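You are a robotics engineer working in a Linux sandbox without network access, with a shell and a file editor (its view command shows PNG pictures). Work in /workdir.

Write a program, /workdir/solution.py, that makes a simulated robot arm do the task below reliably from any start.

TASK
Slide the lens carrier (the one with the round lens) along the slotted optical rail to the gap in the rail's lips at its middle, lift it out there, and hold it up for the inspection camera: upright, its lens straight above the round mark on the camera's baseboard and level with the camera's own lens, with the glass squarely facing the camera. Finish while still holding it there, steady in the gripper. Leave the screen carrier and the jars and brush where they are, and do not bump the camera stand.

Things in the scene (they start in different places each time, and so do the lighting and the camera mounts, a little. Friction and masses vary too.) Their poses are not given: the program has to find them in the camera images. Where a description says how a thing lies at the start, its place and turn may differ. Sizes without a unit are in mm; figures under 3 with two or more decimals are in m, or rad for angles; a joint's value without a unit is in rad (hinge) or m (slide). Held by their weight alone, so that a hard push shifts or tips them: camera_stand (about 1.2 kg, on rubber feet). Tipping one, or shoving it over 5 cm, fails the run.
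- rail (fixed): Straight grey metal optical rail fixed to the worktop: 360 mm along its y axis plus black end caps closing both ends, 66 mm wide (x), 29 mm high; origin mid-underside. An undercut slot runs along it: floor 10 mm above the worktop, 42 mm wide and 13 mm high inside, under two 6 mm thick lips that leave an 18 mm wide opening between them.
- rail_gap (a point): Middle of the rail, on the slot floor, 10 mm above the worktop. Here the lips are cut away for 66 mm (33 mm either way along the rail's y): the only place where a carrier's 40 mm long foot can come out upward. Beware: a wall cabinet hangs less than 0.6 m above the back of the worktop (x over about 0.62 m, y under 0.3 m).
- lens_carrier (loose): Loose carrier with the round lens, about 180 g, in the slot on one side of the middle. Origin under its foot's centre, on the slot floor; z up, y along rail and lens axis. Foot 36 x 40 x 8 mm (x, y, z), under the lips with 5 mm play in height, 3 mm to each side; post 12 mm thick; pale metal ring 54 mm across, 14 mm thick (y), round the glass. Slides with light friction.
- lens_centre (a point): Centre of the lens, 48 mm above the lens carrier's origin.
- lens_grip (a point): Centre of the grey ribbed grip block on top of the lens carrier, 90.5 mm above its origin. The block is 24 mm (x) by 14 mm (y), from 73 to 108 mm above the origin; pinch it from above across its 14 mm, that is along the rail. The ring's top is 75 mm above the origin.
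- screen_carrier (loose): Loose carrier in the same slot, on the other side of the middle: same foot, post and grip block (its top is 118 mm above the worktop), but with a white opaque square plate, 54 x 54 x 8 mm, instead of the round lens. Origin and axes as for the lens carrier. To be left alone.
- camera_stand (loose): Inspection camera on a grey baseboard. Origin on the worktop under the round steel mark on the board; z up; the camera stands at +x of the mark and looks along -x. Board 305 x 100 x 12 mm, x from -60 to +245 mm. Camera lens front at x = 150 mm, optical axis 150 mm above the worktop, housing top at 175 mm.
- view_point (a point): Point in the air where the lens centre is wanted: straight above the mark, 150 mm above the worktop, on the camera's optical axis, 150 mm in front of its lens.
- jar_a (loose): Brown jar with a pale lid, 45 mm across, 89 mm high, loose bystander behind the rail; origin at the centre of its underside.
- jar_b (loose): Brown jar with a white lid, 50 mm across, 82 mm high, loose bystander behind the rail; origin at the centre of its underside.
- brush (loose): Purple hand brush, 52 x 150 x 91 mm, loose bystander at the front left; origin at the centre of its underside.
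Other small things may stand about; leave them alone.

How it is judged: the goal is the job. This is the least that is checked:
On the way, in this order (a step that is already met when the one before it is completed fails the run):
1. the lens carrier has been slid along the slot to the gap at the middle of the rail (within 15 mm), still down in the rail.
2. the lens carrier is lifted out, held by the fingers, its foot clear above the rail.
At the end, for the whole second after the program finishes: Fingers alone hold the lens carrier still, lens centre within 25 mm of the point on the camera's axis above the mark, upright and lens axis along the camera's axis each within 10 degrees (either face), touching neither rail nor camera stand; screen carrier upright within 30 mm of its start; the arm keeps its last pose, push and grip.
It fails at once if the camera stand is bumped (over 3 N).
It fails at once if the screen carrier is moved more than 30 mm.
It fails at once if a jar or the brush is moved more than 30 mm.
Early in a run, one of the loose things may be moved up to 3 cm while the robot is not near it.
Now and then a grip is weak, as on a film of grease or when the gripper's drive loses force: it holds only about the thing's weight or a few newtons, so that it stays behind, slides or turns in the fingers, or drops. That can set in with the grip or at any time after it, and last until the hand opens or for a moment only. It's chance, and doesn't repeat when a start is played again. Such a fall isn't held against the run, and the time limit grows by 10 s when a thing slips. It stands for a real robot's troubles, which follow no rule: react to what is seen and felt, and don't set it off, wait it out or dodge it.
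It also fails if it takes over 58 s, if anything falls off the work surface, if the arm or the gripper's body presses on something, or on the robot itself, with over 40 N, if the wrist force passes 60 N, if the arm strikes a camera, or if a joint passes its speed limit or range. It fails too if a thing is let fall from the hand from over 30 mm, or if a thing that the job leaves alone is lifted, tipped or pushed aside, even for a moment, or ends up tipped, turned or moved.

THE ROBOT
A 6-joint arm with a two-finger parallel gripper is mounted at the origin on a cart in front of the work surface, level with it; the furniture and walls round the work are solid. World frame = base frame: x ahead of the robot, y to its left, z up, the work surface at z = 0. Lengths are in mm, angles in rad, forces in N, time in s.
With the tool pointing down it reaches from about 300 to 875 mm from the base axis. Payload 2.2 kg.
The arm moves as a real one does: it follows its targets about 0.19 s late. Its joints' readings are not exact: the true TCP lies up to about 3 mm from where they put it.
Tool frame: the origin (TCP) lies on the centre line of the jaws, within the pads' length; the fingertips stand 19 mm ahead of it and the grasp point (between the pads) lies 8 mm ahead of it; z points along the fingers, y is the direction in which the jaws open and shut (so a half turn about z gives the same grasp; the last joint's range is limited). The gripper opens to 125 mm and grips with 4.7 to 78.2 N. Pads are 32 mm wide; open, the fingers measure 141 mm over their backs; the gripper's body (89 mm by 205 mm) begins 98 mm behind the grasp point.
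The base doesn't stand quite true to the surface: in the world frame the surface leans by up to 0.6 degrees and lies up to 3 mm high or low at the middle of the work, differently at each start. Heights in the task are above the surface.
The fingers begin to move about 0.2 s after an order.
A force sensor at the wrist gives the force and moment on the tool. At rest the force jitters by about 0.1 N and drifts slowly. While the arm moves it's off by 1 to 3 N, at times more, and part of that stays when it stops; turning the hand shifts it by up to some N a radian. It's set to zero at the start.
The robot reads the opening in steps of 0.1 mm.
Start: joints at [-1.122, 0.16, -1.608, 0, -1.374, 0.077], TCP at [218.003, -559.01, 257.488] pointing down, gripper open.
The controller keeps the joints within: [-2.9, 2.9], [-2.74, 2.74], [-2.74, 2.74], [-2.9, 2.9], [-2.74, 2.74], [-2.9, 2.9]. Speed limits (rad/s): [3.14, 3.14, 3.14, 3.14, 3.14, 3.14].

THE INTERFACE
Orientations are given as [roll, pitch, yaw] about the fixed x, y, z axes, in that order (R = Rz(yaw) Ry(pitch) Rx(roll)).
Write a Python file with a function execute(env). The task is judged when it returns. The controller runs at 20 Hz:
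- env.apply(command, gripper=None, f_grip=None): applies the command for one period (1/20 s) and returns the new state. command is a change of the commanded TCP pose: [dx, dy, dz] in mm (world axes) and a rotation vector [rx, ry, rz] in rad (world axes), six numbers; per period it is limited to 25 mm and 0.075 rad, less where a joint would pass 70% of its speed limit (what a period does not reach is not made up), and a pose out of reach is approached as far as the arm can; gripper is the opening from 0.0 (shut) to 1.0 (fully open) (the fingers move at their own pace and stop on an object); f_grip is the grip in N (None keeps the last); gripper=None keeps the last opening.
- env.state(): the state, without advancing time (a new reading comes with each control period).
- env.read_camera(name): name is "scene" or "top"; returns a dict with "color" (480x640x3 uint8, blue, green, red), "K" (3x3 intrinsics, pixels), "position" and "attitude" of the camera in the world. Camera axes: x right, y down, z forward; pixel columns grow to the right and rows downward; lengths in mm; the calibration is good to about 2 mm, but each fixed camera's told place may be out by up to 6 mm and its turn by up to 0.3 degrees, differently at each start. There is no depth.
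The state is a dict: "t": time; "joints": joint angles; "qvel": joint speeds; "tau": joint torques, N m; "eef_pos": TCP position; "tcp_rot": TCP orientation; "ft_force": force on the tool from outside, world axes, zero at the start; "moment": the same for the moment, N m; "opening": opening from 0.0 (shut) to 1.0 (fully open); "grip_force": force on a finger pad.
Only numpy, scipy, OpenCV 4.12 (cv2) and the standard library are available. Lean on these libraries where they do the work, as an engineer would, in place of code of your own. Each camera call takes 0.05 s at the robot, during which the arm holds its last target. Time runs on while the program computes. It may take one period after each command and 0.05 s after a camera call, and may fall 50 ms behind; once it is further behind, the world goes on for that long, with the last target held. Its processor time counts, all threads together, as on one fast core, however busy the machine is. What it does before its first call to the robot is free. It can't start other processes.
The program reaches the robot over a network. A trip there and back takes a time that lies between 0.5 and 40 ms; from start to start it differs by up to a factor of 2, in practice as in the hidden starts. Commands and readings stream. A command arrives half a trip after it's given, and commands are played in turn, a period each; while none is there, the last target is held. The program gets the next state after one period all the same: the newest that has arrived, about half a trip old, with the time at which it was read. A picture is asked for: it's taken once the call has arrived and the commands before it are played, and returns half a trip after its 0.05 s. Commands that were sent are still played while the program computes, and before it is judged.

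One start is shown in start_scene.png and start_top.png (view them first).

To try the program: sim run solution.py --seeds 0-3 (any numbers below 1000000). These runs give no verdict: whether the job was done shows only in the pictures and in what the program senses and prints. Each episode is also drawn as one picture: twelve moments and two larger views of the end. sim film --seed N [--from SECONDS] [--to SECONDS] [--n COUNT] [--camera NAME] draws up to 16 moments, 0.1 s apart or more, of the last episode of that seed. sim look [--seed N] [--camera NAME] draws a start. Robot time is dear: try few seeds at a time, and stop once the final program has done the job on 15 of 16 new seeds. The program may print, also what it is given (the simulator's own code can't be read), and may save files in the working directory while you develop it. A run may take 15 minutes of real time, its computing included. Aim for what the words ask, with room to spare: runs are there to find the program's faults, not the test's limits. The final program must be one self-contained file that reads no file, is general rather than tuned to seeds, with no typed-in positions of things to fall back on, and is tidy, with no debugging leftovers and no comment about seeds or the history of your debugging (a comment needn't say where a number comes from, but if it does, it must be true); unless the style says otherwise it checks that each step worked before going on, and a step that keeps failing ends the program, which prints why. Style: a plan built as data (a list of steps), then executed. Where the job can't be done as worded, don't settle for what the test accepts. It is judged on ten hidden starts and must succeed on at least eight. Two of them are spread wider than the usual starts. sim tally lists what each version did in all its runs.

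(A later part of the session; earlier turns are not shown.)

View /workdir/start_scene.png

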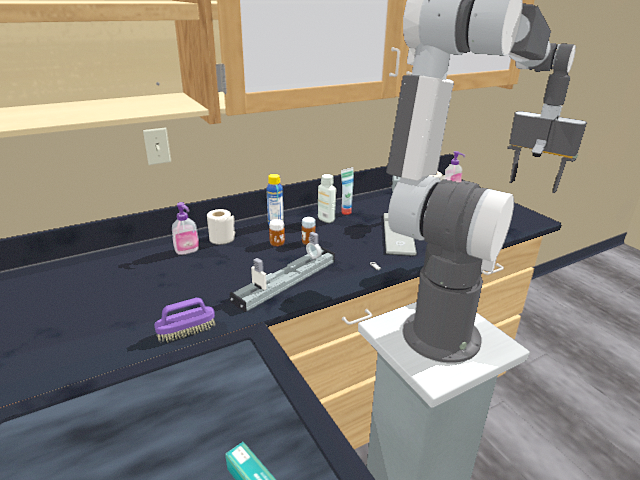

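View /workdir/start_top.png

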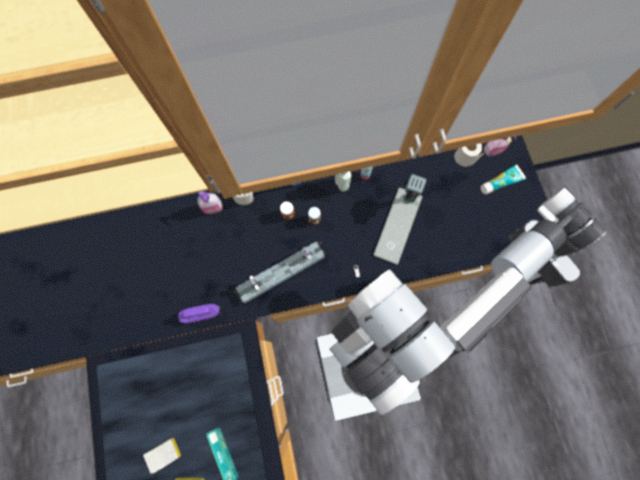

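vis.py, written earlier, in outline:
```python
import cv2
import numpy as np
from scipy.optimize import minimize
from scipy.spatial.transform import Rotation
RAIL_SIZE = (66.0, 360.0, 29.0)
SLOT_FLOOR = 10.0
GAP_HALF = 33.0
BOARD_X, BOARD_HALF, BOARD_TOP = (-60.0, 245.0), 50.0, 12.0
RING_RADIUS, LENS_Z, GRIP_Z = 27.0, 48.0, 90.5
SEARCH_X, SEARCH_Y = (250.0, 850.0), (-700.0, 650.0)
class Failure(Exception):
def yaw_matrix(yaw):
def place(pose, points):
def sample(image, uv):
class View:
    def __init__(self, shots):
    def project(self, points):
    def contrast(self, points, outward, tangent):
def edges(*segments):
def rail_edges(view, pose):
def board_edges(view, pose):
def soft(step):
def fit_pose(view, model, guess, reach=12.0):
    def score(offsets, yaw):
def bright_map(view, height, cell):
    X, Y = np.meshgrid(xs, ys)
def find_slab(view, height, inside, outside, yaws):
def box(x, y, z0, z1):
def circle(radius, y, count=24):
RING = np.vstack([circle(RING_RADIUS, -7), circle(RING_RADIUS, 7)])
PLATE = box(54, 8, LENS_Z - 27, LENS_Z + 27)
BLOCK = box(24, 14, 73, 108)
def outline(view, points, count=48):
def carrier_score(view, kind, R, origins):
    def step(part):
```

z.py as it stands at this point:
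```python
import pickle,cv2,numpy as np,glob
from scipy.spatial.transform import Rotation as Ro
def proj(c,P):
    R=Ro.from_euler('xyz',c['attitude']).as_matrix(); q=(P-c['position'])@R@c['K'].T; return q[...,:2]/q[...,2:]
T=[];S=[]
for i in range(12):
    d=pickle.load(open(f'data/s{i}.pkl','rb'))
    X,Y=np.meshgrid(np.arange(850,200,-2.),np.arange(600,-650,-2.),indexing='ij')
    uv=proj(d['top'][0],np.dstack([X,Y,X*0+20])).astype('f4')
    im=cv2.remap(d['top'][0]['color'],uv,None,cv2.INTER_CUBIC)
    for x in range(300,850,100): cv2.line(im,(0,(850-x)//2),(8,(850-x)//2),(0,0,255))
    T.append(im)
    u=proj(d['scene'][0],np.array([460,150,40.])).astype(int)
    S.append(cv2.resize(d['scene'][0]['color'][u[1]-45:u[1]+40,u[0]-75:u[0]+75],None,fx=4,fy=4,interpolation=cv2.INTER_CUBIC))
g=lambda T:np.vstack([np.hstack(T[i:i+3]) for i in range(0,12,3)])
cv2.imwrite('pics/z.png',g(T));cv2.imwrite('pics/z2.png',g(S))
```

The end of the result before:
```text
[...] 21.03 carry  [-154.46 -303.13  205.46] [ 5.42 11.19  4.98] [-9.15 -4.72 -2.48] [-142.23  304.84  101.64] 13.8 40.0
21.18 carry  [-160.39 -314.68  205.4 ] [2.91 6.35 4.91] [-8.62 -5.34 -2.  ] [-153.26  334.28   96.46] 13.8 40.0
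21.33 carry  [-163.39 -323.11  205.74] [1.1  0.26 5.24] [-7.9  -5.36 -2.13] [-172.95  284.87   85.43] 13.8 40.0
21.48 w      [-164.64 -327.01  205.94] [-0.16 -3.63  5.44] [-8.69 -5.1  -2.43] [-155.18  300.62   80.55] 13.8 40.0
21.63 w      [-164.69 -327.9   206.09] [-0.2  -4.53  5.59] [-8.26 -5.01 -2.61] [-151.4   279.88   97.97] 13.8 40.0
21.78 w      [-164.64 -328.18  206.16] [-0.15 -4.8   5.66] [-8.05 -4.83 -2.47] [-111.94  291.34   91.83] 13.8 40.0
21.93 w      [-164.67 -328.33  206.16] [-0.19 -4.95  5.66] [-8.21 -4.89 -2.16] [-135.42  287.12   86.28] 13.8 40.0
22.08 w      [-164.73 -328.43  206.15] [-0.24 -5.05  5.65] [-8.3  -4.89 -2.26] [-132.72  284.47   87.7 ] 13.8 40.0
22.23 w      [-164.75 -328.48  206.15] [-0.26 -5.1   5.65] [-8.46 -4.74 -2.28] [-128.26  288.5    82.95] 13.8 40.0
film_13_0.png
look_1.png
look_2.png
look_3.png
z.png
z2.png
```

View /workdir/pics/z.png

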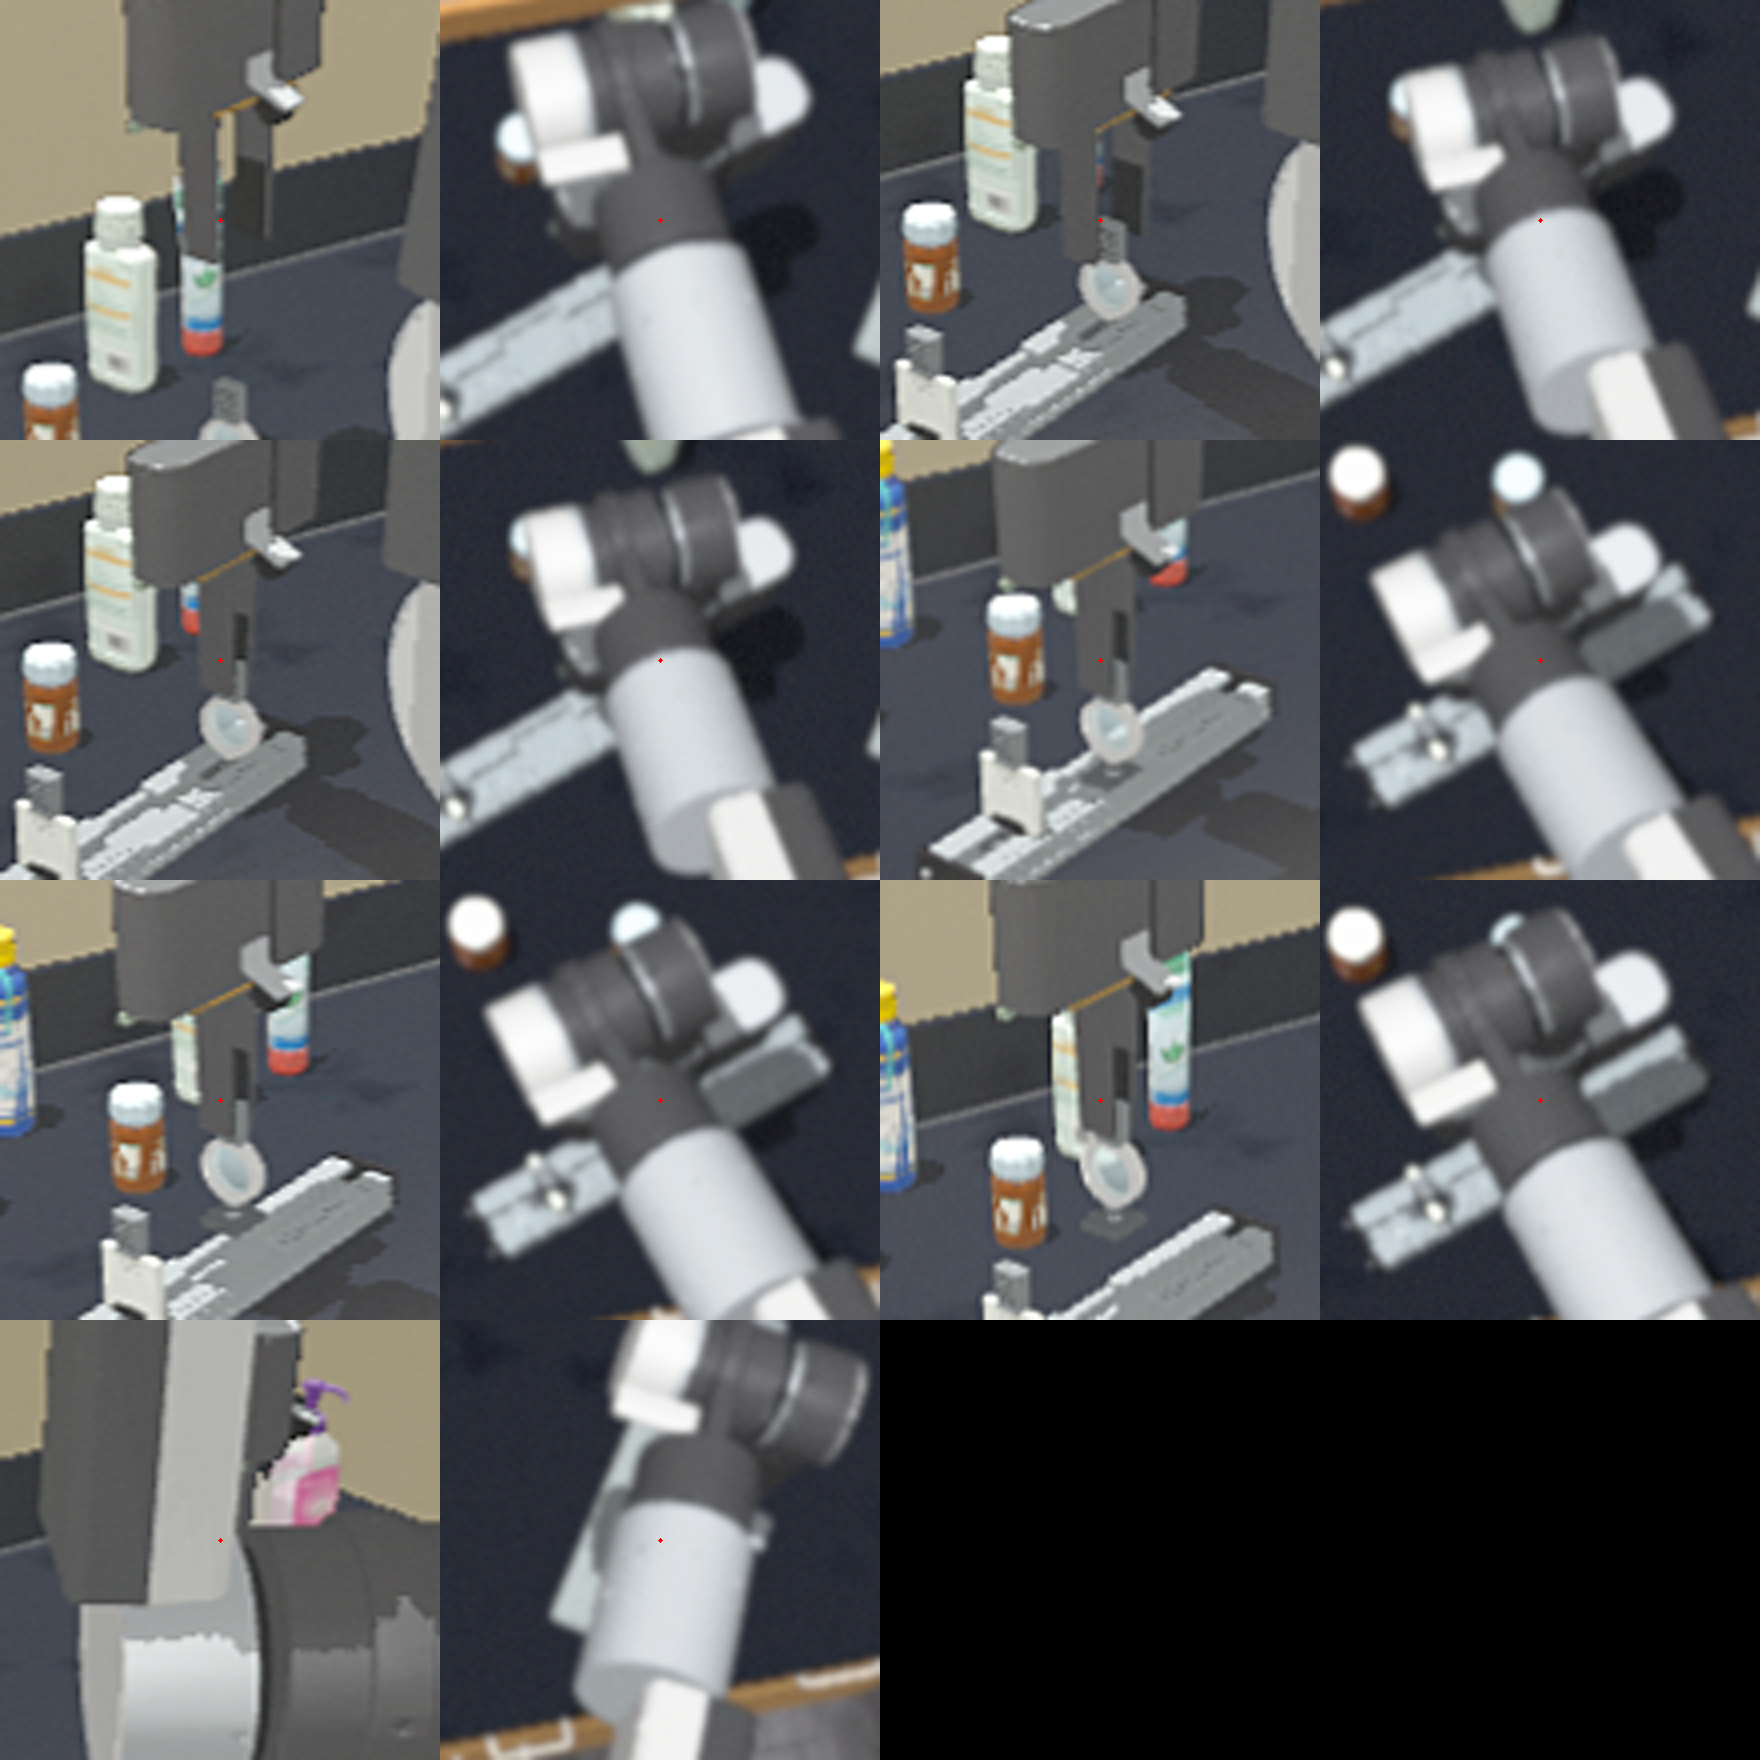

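```bash
cd /workdir; cat > z.py <<'E'
import pickle,numpy as np,cv2,sys
from vis import *
log,pics,r,r2,b=pickle.load(open('data/ex.pkl','rb'))
print(log[0][2]['tcp_rot'],log[100][2]['tcp_rot'],r[2],log[-1][2]['tcp_rot'],b[2]+np.pi/2,log[-1][2]['joints'])
rows=[]
for k in (1,6,7):
    tag,s,a,t=pics[k]; ims=[]
    for v in (View(a),View(t)):
        im=v.color.astype('u1')
        for h in range(0,601,100): cv2.circle(im,tuple(v.project(s['eef_pos']+[0,0,h]).astype(int).tolist()),2,(0,0,255),-1)
        for z,c in((500,(255,0,0)),(600,(0,255,0))):
            cv2.line(im,*[tuple(v.project(np.array([620.,y,z])).astype(int).tolist()) for y in(-500,300)],c,1)
        ims.append(im)
    rows.append(np.hstack(ims))
cv2.imwrite('pics/z.png',np.vstack(rows))
E
python3 z.py
```

View /workdir/pics/z.png

```text
[-3.14005281  0.01065055 -1.19944452] [ 3.14017935 -0.00991384  0.32719436] 0.32669866275695597 [ 3.14006862 -0.0106935   0.94019779] 0.9397362332342746 [-0.5382156  -0.09828884 -1.96844138  0.01100483 -1.26895316 -1.48166373]
```

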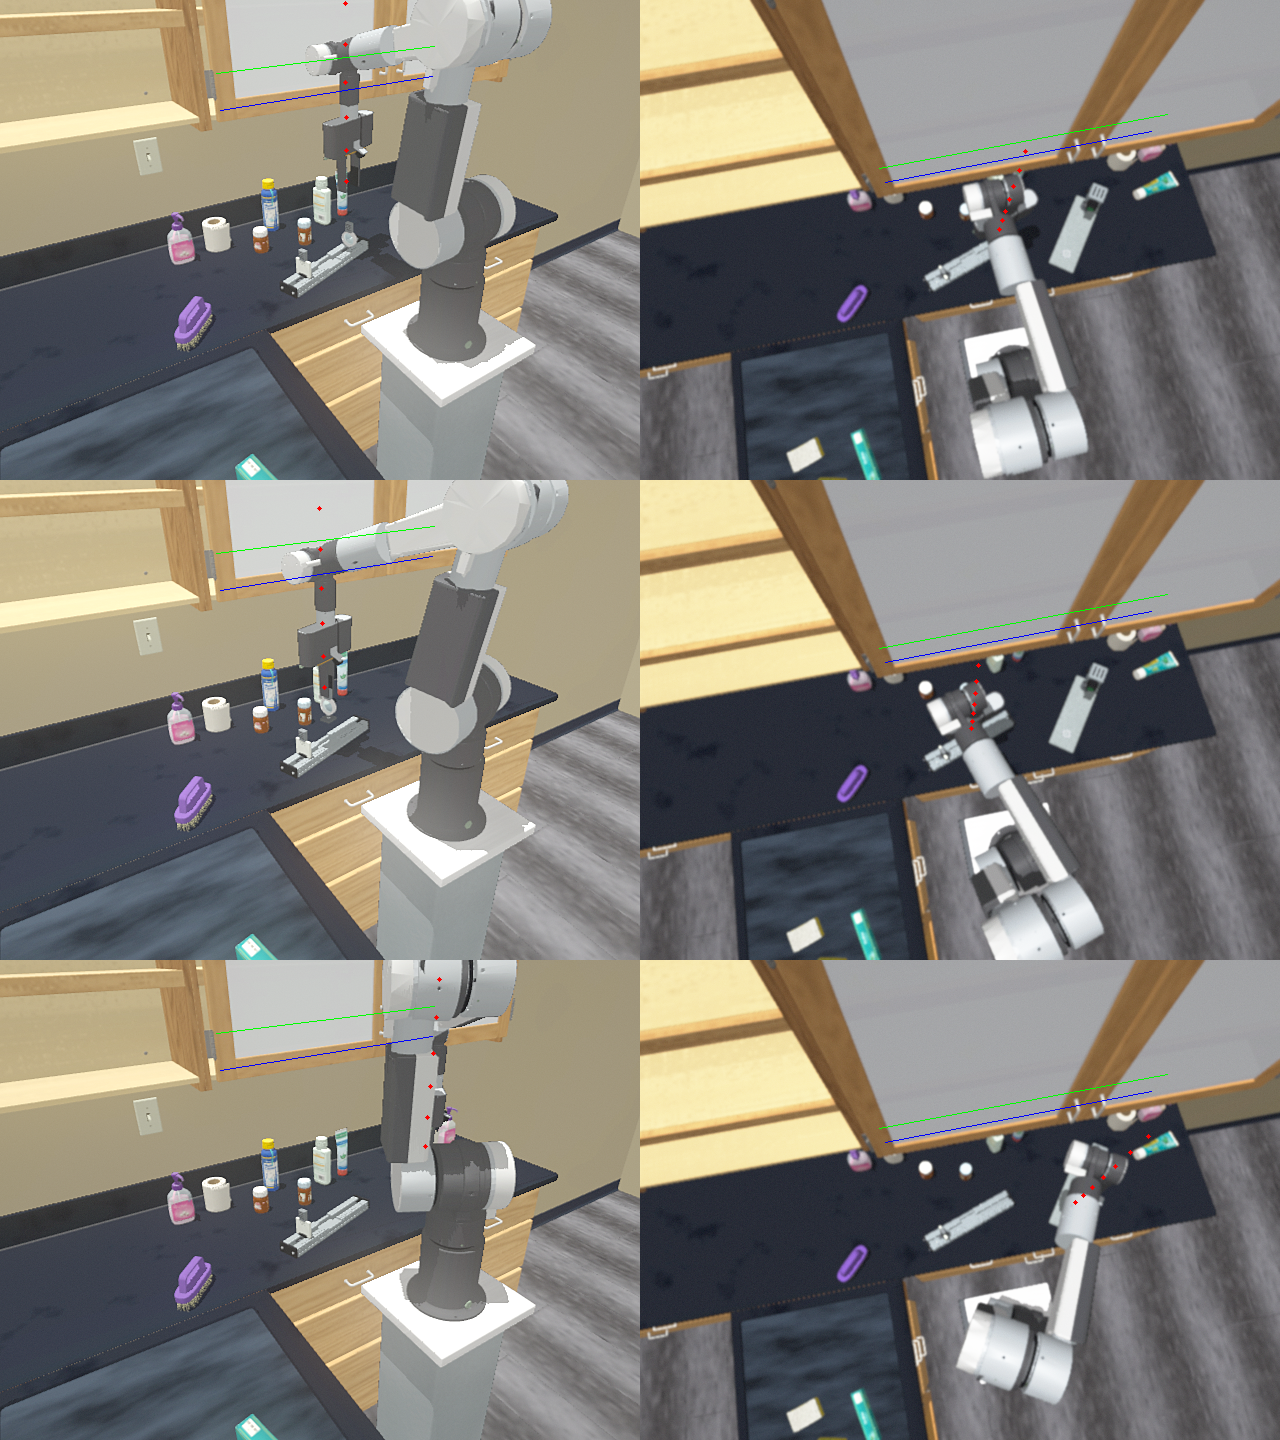

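```bash
cd /workdir; cat > z.py <<'E'
import pickle,numpy as np,cv2,sys
from vis import *
from scipy.optimize import least_squares
log,pics,r,r2,b=pickle.load(open('data/ex.pkl','rb'))
Q=np.array([s['joints'] for _,_,s in log]);P=np.array([s['eef_pos'] for _,_,s in log])
def f(p):
    d1,a,bb,off,L=p; q1,q2,q3=Q[:,:3].T
    rr=-a*np.sin(q2)-bb*np.sin(q3-q2)*1; z=d1+a*np.cos(q2)+bb*np.cos(q3-q2)-L
    rr=a*np.sin(q2)-bb*np.sin(q3-q2)
    return np.r_[rr*np.cos(q1)-off*np.sin(q1)-P[:,0],rr*np.sin(q1)+off*np.cos(q1)-P[:,1],z-P[:,2]]
o=least_squares(f,[200,500,500,0,350]);print(o.x,np.std(o.fun))
tag,s,a,t=pics[6]
out=[]
for k in (6,7):
  tag,s,a,t=pics[k]; v=View(t)
  W=s['eef_pos']+[0,0,355]
  X,Y=np.meshgrid(W[0]+np.arange(250,-200,-.6),W[1]+np.arange(250,-250,-.6),indexing='ij')
  im=sample(v.color,v.project(np.dstack([X,Y,X*0+W[2]]))).astype('u1')
  for rad in(0,50,100): cv2.circle(im,(416,416),int(rad/.6)+2,(0,0,255),1)
  out.append(im); print(W)
tag,s,a,t=pics[0]
o2=[]
for v in (View(a),View(t)):
  Z,Y=np.meshgrid(np.arange(750,350,-1.),np.arange(400,-1268,-1.),indexing='ij')
  im=sample(v.color,v.project(np.dstack([Z*0+640,Y,Z]))).astype('u1')
  for z in range(400,750,50): cv2.line(im,(0,750-z),(30,750-z),(0,0,255))
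  o2.append(im)
cv2.imwrite('pics/z.png',np.vstack([np.hstack(out)]+o2))
E
python3 z.py
```

View /workdir/pics/z.png

```text
[1708.68094039  396.59676147  547.04851146  -45.36435538 1735.21542607] 1.1022028014921104
[443.64691057  76.26261261 560.60941169]
[ 391.66561087 -282.77193705  561.14598414]
```

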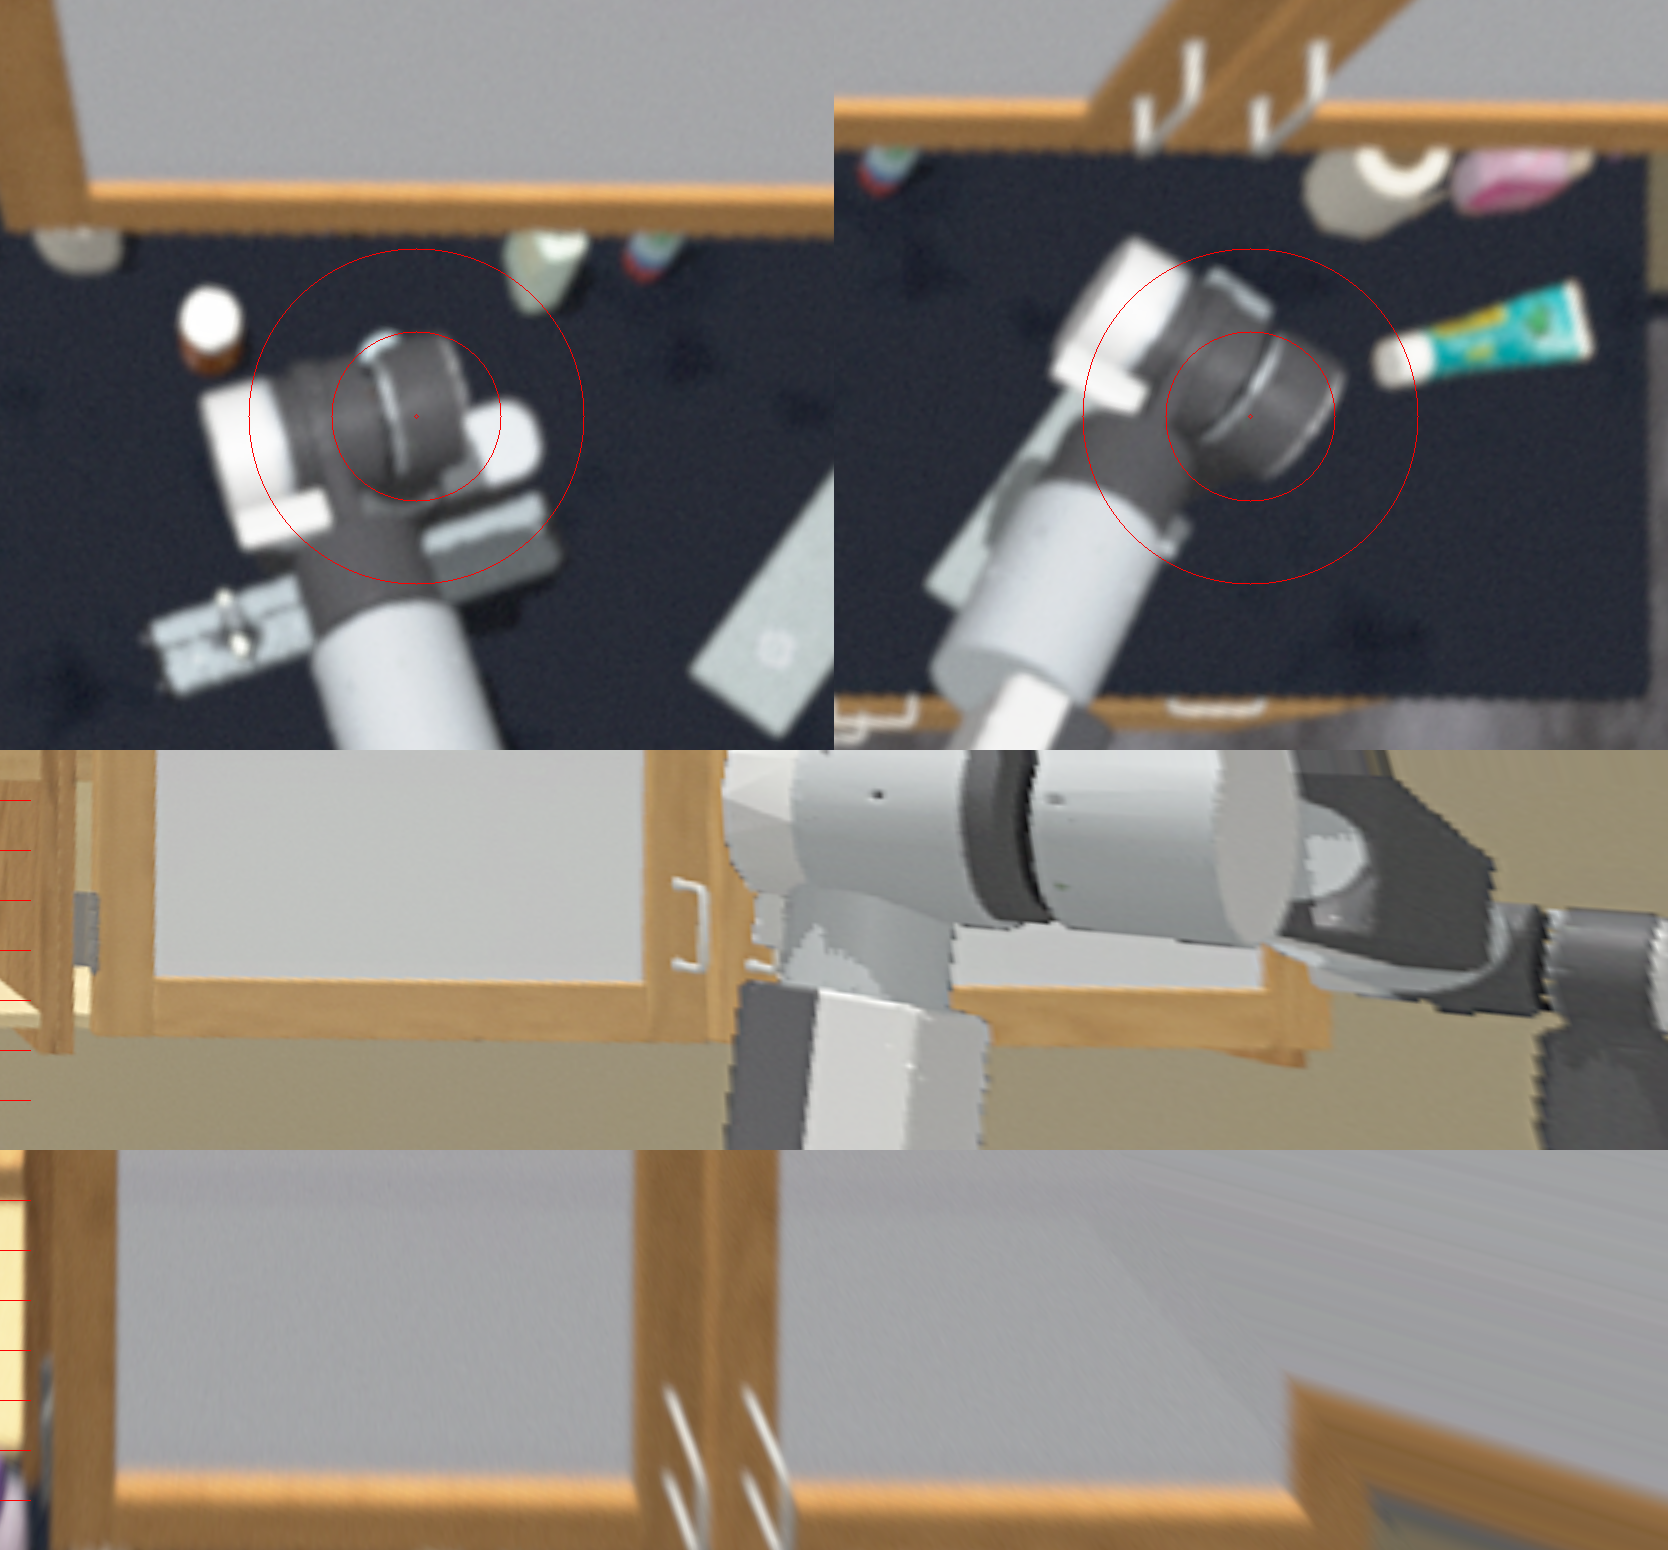

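View /workdir/pics/film_13_0.png

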